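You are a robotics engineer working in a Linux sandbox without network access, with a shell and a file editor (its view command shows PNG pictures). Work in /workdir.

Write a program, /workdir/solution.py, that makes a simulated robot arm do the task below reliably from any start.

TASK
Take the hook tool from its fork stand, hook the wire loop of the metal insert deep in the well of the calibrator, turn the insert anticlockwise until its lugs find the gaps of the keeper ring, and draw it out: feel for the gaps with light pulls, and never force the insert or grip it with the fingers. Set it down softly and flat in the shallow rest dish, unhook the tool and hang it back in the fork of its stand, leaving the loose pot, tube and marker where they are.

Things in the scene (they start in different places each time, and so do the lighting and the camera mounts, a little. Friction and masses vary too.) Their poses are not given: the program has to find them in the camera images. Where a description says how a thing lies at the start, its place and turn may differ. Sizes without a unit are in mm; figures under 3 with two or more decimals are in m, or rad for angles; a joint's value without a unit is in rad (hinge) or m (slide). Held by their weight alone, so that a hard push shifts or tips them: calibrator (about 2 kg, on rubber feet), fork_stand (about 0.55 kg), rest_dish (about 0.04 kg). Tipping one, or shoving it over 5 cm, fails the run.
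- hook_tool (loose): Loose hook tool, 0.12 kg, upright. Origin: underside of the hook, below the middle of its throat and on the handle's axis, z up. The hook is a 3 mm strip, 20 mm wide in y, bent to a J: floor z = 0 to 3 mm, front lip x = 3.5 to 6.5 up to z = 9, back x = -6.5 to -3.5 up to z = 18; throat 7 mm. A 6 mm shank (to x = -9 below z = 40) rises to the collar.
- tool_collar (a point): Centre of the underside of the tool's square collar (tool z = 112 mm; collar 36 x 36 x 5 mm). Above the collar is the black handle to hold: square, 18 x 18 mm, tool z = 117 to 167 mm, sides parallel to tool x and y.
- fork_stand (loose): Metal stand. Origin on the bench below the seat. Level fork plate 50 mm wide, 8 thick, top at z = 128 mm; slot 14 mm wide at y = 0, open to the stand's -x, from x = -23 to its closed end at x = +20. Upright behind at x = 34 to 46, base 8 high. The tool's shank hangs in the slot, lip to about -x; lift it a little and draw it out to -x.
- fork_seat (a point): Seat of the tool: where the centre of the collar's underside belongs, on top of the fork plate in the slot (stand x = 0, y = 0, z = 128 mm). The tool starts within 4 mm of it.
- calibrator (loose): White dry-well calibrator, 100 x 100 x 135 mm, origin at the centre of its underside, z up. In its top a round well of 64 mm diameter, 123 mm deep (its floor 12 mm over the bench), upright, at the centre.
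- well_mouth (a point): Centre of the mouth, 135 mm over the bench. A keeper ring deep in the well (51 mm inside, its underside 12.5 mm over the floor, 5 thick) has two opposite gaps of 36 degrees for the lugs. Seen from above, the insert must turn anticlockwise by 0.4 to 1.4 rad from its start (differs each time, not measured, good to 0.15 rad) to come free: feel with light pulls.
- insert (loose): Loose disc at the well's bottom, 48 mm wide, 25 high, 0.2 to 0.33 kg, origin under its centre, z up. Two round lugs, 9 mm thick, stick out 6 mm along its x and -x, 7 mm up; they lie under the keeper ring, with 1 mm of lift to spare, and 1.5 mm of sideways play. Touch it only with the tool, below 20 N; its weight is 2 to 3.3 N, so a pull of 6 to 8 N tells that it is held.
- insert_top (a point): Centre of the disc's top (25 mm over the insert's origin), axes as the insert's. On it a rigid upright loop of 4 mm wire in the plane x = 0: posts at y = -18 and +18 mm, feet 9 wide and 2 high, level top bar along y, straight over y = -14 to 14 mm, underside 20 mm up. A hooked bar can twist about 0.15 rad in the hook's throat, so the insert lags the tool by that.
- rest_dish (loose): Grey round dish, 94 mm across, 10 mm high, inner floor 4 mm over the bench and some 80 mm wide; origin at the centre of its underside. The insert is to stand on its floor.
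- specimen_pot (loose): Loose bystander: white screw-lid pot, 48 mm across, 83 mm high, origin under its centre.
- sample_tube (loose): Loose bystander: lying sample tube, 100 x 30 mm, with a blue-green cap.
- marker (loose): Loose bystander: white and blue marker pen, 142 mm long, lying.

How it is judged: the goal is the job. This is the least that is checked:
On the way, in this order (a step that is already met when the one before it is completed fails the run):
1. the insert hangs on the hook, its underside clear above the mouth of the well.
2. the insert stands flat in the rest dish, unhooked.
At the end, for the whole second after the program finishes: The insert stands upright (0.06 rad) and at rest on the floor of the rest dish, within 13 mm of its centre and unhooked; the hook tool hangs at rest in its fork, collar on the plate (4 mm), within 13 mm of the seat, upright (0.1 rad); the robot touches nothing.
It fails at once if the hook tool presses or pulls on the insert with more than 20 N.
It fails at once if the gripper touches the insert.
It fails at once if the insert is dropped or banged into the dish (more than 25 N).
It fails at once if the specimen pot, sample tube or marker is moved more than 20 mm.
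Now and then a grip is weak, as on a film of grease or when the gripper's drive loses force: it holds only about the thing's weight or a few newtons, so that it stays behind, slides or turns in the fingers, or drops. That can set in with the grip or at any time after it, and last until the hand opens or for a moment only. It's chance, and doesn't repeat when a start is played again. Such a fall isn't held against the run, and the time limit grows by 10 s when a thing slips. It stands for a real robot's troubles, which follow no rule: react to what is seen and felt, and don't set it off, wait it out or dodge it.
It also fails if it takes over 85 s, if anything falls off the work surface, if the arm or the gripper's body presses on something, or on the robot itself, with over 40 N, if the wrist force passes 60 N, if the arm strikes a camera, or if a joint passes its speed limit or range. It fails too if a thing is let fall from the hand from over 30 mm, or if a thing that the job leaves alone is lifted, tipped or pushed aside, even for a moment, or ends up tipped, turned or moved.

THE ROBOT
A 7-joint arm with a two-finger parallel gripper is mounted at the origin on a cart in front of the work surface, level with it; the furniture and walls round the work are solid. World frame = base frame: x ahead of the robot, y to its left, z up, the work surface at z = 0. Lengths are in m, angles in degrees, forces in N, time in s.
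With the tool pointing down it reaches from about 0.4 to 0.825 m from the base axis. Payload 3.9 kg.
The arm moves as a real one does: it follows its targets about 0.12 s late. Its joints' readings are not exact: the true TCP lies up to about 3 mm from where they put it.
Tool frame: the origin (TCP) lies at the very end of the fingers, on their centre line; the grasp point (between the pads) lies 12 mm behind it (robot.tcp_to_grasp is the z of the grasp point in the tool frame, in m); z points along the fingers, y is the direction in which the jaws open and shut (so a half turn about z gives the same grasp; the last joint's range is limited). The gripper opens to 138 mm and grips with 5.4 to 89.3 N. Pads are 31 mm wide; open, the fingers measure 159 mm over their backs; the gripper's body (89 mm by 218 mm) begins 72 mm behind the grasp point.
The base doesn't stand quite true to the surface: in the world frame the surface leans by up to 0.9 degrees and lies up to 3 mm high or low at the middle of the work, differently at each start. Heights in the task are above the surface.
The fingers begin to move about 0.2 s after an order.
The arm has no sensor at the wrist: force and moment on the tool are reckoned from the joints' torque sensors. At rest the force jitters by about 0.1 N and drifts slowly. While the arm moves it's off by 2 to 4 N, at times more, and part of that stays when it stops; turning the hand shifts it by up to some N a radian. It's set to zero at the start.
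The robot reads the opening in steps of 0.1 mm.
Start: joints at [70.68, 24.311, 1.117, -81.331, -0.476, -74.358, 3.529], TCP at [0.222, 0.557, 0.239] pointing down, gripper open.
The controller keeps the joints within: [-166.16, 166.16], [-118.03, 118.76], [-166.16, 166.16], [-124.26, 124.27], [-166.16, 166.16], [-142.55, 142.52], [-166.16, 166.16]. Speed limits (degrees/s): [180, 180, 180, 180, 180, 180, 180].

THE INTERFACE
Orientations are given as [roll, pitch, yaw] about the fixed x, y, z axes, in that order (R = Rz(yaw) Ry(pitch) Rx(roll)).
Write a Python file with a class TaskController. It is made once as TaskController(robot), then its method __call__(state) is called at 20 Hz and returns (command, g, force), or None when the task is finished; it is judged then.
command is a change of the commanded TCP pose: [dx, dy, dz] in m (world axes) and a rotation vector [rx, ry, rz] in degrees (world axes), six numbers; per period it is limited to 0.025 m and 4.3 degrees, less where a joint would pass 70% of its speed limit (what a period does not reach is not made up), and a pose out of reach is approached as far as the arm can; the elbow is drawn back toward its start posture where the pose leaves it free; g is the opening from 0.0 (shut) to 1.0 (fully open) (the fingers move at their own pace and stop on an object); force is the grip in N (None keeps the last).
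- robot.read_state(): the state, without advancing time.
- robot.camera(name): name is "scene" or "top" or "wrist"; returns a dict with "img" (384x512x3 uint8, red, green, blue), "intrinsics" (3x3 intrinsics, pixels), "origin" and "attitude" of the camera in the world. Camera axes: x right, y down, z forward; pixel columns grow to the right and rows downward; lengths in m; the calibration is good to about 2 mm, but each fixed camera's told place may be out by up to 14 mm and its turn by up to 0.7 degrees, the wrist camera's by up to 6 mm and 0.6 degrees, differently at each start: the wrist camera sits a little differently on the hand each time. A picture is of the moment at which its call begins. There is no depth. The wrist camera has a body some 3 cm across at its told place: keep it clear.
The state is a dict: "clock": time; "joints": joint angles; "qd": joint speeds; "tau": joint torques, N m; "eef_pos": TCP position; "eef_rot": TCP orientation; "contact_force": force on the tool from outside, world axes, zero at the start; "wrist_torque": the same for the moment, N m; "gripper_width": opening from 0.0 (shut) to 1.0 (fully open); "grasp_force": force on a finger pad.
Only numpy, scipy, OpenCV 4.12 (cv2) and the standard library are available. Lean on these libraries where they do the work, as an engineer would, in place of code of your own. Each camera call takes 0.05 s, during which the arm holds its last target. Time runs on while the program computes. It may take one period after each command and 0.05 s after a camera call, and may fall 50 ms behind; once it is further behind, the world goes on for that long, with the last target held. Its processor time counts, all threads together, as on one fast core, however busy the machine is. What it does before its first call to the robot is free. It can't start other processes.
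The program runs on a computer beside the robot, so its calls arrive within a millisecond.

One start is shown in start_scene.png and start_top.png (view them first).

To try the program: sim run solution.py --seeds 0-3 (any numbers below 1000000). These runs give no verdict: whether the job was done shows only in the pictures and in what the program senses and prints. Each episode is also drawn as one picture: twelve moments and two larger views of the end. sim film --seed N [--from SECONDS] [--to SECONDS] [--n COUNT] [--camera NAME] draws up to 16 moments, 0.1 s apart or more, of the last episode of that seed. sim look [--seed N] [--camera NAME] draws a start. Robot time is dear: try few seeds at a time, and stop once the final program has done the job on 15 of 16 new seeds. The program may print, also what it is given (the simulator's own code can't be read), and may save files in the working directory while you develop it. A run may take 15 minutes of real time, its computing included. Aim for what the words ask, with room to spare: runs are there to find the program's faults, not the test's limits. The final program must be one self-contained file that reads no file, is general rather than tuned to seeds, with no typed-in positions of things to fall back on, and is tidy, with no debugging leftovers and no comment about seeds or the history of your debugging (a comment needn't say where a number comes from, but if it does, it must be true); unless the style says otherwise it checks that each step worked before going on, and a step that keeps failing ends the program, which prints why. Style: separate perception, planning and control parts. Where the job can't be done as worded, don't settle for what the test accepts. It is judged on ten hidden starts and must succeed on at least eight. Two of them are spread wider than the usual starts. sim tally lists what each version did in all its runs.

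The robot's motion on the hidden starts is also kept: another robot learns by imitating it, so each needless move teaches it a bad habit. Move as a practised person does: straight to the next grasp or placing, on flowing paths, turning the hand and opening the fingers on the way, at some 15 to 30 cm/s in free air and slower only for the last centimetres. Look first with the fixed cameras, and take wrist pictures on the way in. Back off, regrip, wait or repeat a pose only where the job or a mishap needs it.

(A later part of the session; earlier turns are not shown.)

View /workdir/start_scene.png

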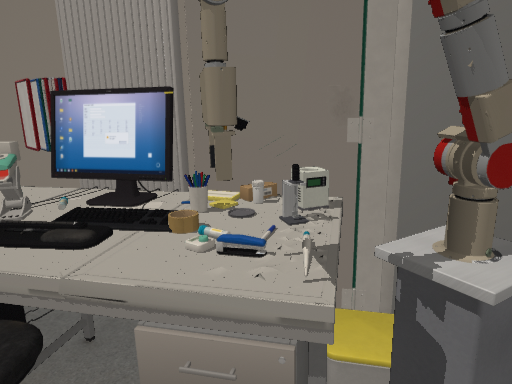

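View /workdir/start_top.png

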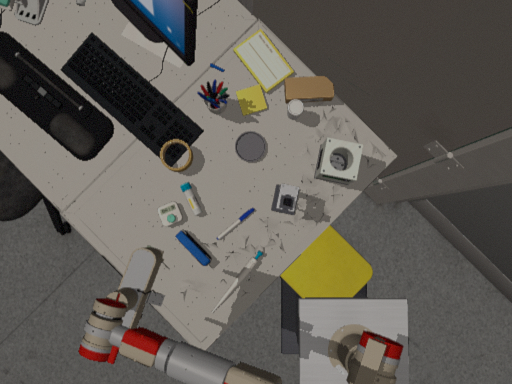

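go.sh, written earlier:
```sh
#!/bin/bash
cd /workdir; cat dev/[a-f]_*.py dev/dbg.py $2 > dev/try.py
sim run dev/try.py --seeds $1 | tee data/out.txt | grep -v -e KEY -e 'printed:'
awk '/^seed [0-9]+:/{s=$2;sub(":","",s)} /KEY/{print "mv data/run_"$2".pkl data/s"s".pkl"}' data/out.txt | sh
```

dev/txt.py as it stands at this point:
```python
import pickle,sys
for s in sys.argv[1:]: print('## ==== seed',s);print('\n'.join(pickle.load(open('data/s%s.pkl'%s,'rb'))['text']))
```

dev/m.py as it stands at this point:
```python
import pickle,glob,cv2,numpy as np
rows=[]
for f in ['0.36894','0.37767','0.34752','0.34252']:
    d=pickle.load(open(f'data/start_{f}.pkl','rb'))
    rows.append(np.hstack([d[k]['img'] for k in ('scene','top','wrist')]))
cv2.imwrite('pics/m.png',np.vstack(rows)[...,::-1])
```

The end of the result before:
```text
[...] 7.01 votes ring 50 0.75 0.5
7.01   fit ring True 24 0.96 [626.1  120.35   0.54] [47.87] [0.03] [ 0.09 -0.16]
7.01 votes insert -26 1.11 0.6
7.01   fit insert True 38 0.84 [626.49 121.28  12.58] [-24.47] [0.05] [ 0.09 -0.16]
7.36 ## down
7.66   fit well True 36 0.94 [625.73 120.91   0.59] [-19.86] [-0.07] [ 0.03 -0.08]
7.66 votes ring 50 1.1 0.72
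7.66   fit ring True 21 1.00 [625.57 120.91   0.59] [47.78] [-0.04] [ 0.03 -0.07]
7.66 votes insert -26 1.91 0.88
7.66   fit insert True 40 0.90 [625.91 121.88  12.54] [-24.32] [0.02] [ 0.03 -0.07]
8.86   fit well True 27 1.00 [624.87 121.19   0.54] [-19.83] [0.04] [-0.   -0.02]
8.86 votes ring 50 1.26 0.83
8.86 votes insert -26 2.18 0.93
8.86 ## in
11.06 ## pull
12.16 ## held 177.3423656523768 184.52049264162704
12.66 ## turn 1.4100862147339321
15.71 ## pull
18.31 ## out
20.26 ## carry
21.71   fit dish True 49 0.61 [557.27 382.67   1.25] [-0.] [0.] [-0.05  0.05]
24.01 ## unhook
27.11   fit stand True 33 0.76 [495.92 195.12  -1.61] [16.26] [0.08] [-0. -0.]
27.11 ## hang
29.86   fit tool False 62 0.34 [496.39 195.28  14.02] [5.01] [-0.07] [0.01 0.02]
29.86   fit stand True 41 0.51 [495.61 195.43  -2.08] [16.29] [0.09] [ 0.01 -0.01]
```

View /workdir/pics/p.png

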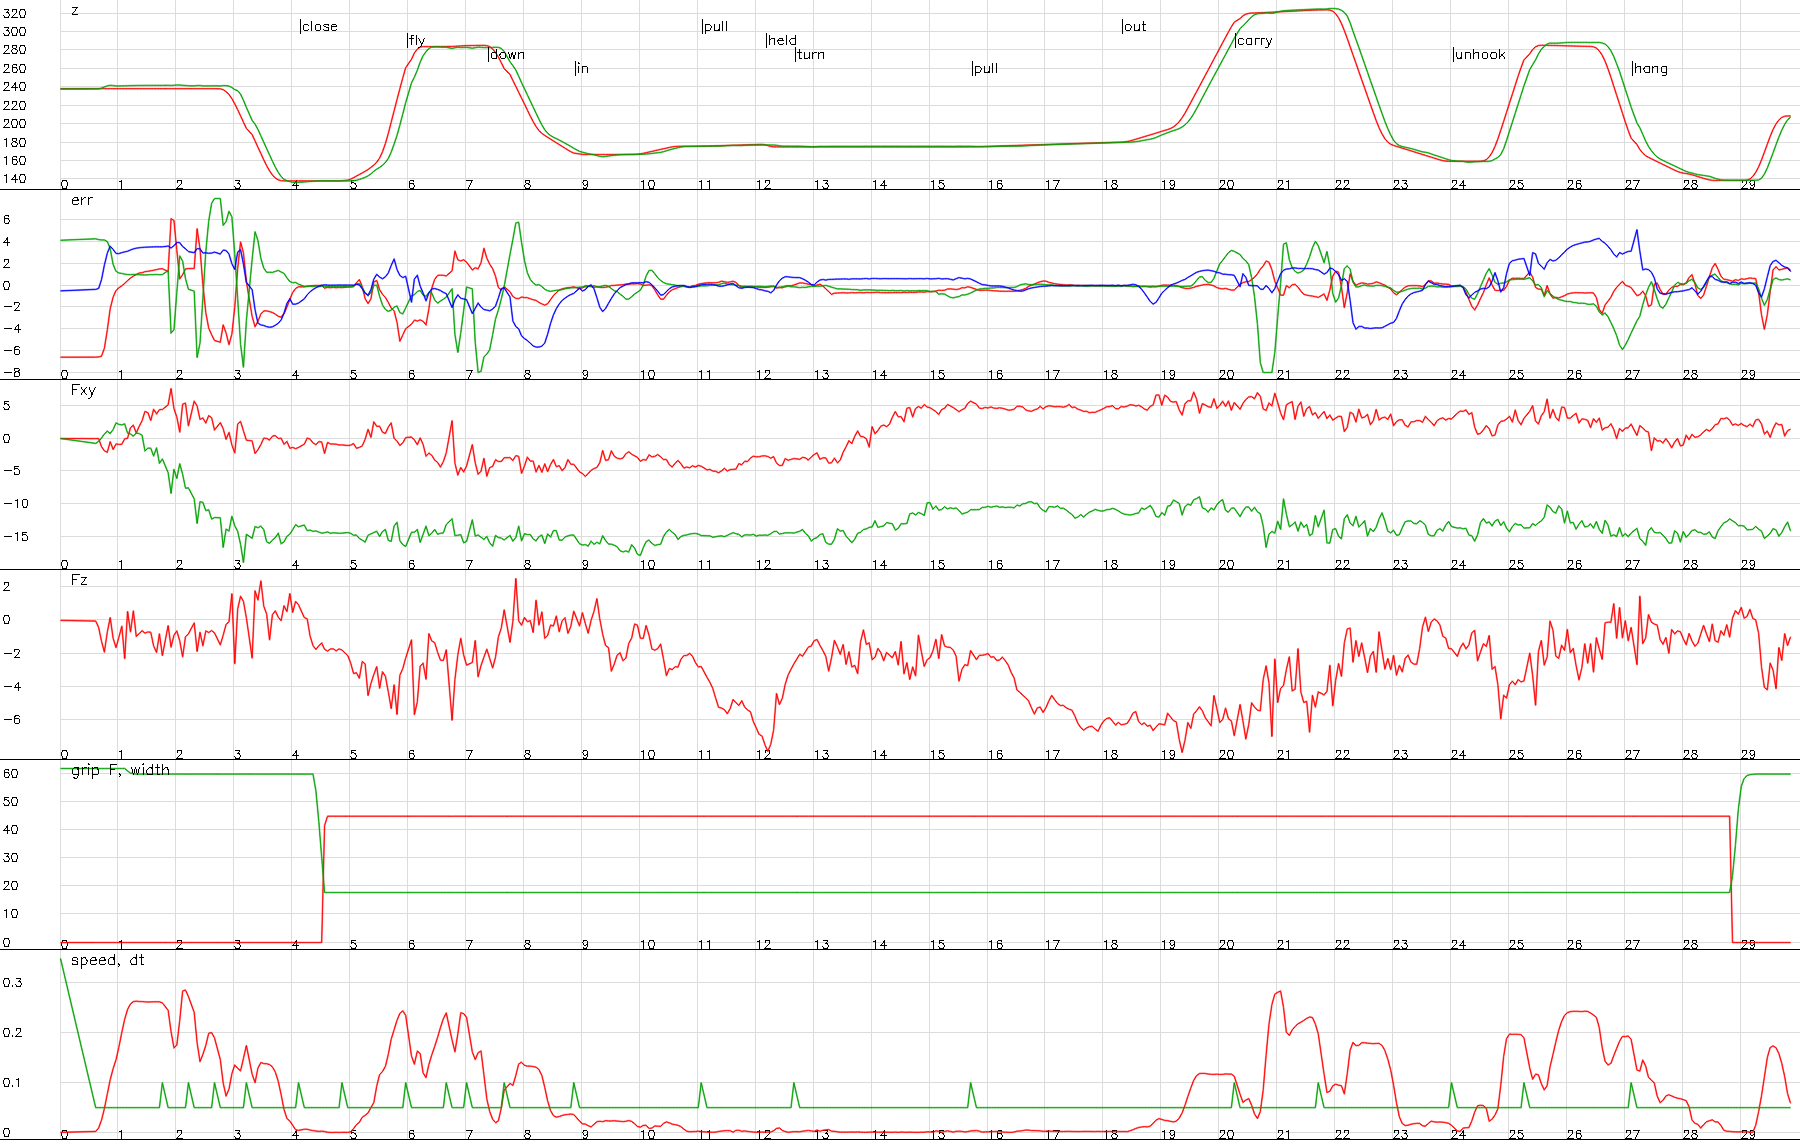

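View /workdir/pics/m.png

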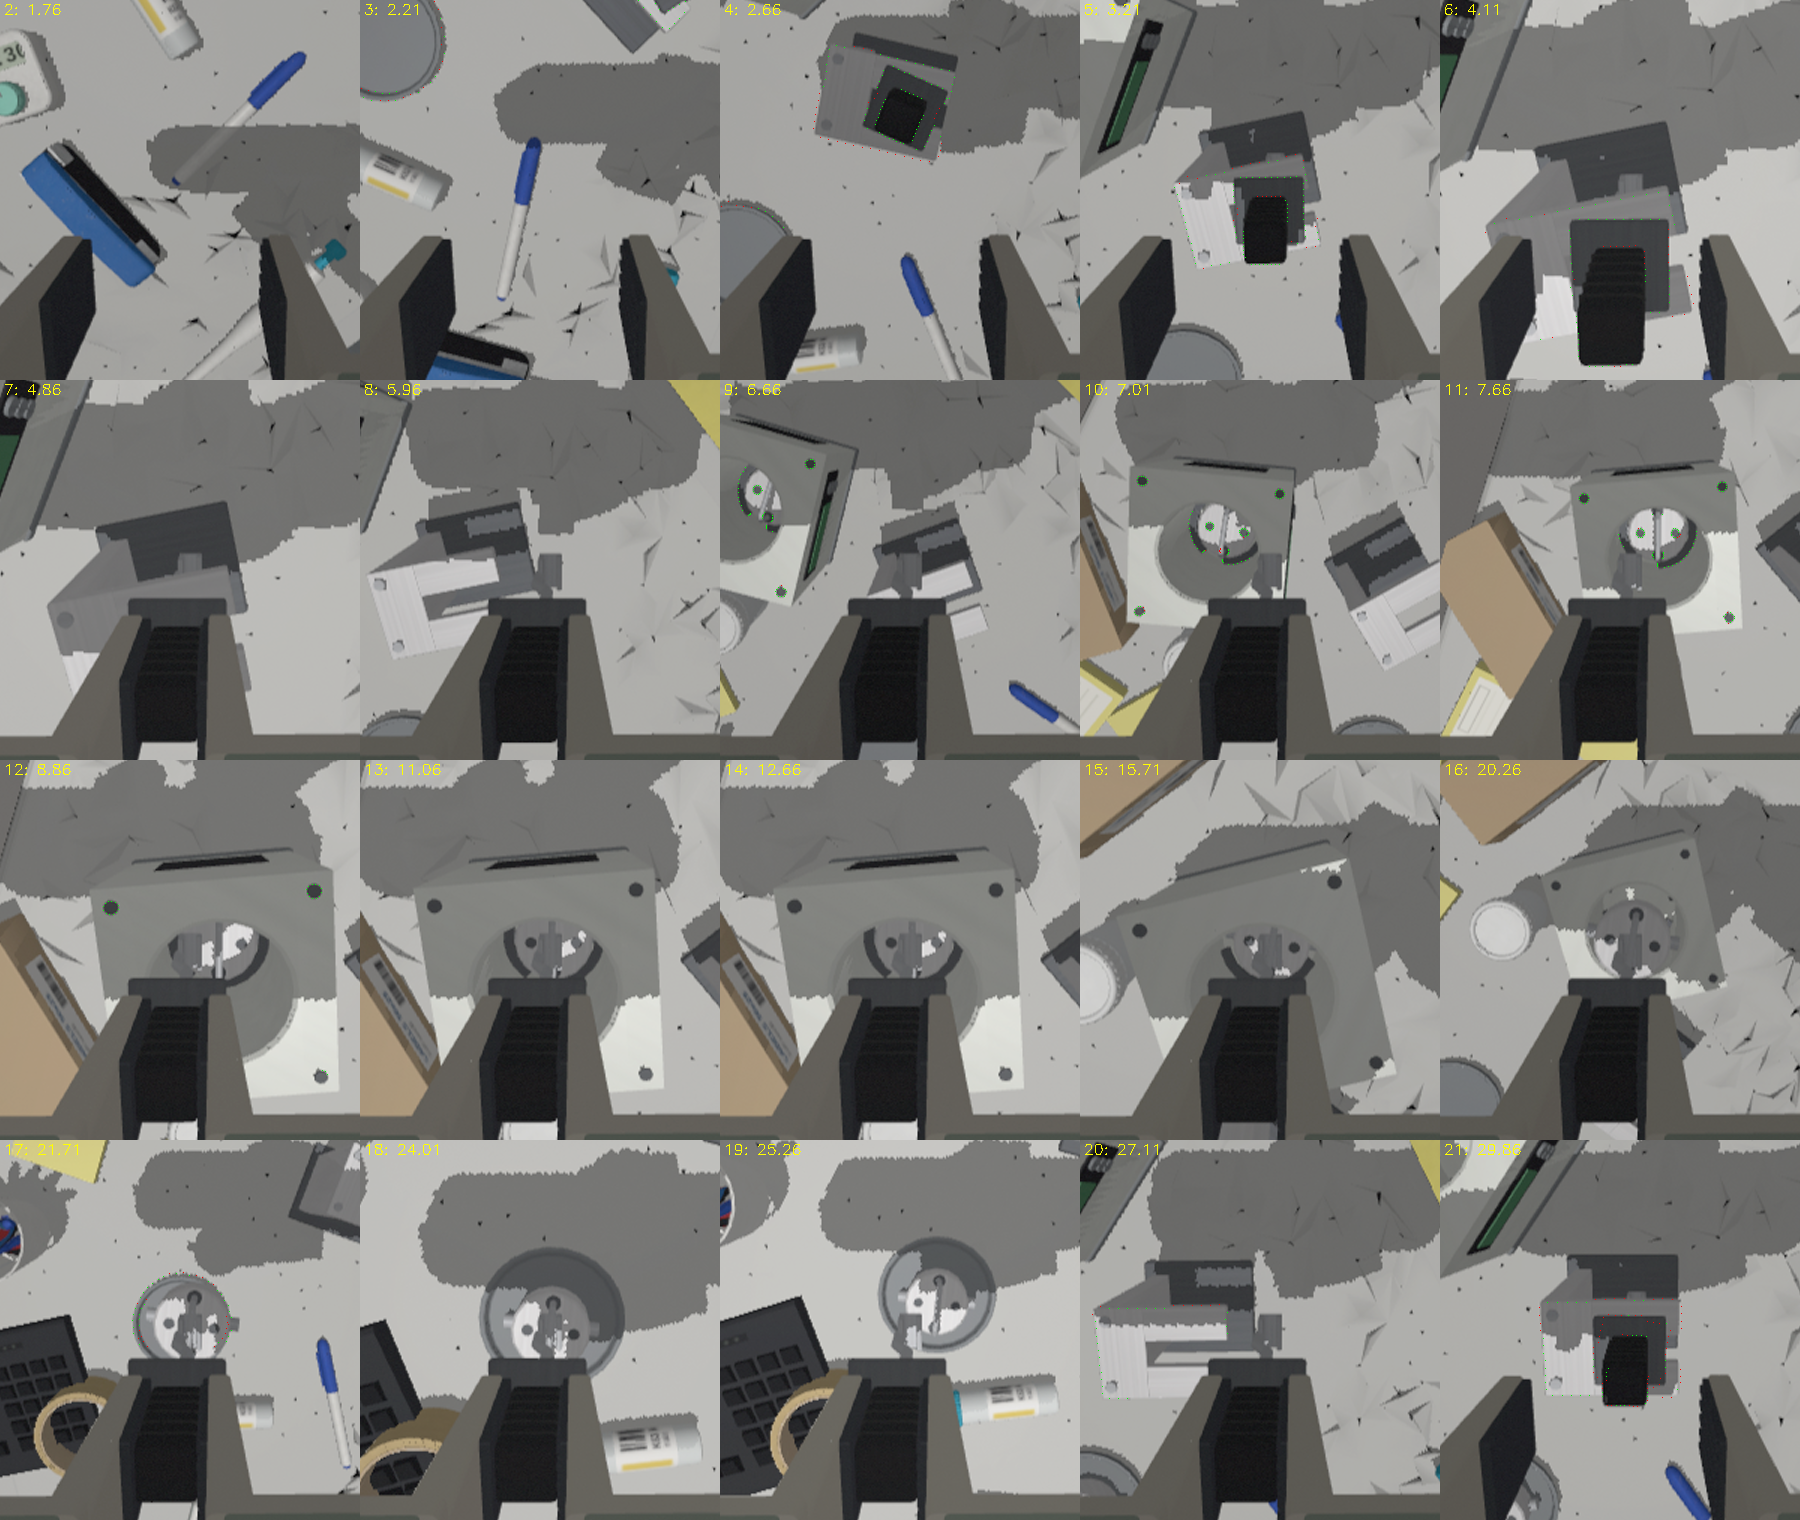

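```bash
cd /workdir; export OMP_NUM_THREADS=1; time dev/go.sh 1-6; python3 dev/txt.py 1 2 3 4 5 6 | grep -e '====' -e held -e False -e turn -e acquire -e out; cat > dev/sum.py <<'E'
import pickle,numpy as np,sys,cv2
R=[]
for s in sys.argv[1:]:
    D=pickle.load(open('data/s%s.pkl'%s,'rb'));L=D['log'];g=lambda k:np.array([s[k] for _,_,s in L]);f=g('grasp_force');w=g('gripper_width')*138;i=np.where(f>1)[0];i=np.arange(i[0]+4,i[-1]-2)
    print(s,'grip',f[i].min().round(1),f[i].max().round(1),w[i].min().round(1),w[i].max().round(1))
    P=[p for p in D['pics'] if p['name']=='wrist'][5:];row=[]
    for k in np.linspace(0,len(P)-1,9).round().astype(int):
        im=(255*(P[k]['img'][110:340,125:335]/255.)**.7).astype('uint8');cv2.putText(im,'%s: %.1f'%(s,P[k]['state']['clock']),(3,14),0,.45,(255,255,0));row.append(im)
    R.append(np.hstack(row))
cv2.imwrite('pics/m.png',np.vstack(R)[...,::-1])
E
python3 dev/sum.py 1 2 3 4 5 6
```

View /workdir/pics/m.png

```text
seed 1: ran (33.52 s, 0.47 s of it while the program computed)
  peaks (forces smoothed over 0.04 s; joint_speed as a share of its limit): {'wrist_N': 12.77, 'joint_speed': 0.42}
seed 2: ran (30.06 s, 0.46 s of it while the program computed)
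  peaks (forces smoothed over 0.04 s; joint_speed as a share of its limit): {'wrist_N': 9.58, 'joint_speed': 0.34}
seed 3: ran (30.47 s, 0.42 s of it while the program computed)
  peaks (forces smoothed over 0.04 s; joint_speed as a share of its limit): {'wrist_N': 8.96, 'joint_speed': 0.44}
seed 4: ran (34.53 s, 0.47 s of it while the program computed)
  peaks (forces smoothed over 0.04 s; joint_speed as a share of its limit): {'wrist_N': 45.43, 'joint_speed': 0.35}
seed 5: ran (20.77 s, 0.47 s of it while the program computed)
  peaks (forces smoothed over 0.04 s; joint_speed as a share of its limit): {'wrist_N': 7.8, 'joint_speed': 0.31}
seed 6: ran (19.6 s, 0.45 s of it while the program computed)
  peaks (forces smoothed over 0.04 s; joint_speed as a share of its limit): {'wrist_N': 7.48, 'joint_speed': 0.34}
seed 1 drawn, picture: /workdir/pics/film_13_1.png
seed 2 drawn, picture: /workdir/pics/film_13_2.png
seed 3 drawn, picture: /workdir/pics/film_13_3.png
seed 4 drawn, picture: /workdir/pics/film_13_4.png
seed 5 drawn, picture: /workdir/pics/film_13_5.png
seed 6 drawn, picture: /workdir/pics/film_13_6.png
6 run
## ==== seed 1
2.72 acquire stand 0.57
3.27 acquire dish 0.87
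8.22 acquire well 0.67
15.27 ## held 179.3628039541578 181.80203353237604
15.82 ## turn 1.0629380113404125
20.97 ## out
32.17   fit tool False 56 0.25 [510.06  89.47  13.47] [-11.65] [-0.02] [0.04 0.  ]
32.17   fit stand False 41 0.34 [510.58  88.6   -3.19] [-17.42] [-0.] [-0.   -0.02]
## ==== seed 2
1.76 acquire stand 0.88
2.76 acquire dish 0.7
2.76   fit dish False 69 0.35 [610.39 248.54  -4.58] [0.] [0.16] [0.03 0.17]
4.11   fit stand False 28 0.21 [450.96 291.08  -5.01] [21.17] [0.29] [0. 0.]
6.81 acquire well 0.84
12.21 ## held 173.64528221614424 181.28260248445807
12.71 ## turn 1.0586357132085986
17.86 ## out
20.66 acquire dish 0.5
## ==== seed 3
2.12 acquire stand 0.68
3.12 acquire dish 0.87
7.33 acquire well 0.87
12.68 ## held 173.87434932192158 181.58752938769868
13.22 ## turn 1.0527398898332647
18.38 ## out
26.43   fit stand False 33 0.39 [443.42 332.68  -4.92] [-10.15] [-0.02] [-0.09 -0.04]
29.12   fit tool False 61 0.33 [445.45 334.07  10.94] [-21.73] [-0.05] [0. 0.]
29.12   fit stand False 41 0.15 [443.93 332.3   -4.9 ] [-10.24] [-0.02] [-0.01 -0.  ]
## ==== seed 4
1.77 acquire stand 0.79
6.97 acquire well 0.78
16.23 ## turn 1.0334556954916854
21.38 ## out
24.38 acquire dish 0.84
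33.17   fit tool False 55 0.24 [357.2  350.17  16.94] [25.51] [-0.11] [ 0.01 -0.02]
## ==== seed 5
2.47 acquire stand 0.76
3.02 acquire dish 0.92
7.87 acquire well 0.57
12.32 ## held 175.89394254534827 183.4071057664198
12.87 ## turn 2.385370973205474
18.47 ## held 175.62352770545607 178.89394254534827
## ==== seed 6
2.25 acquire stand 0.62
2.80 acquire dish 0.93
7.35 acquire well 0.74
12.80 ## held 177.62809314333015 184.85635035401748
13.30 ## turn 0.6083230677373805
17.30 ## held 179.26828285809603 180.62809314333015
1 grip 4.7 45.0 17.8 18.0
2 grip 45.0 45.0 17.8 17.8
3 grip 45.0 45.0 17.8 17.8
4 grip 5.8 45.6 17.8 18.0
5 grip 45.0 45.0 17.8 17.8
6 grip 44.9 44.9 17.8 17.8

real	1m10.559s
user	0m0.044s
sys	0m0.017s
```

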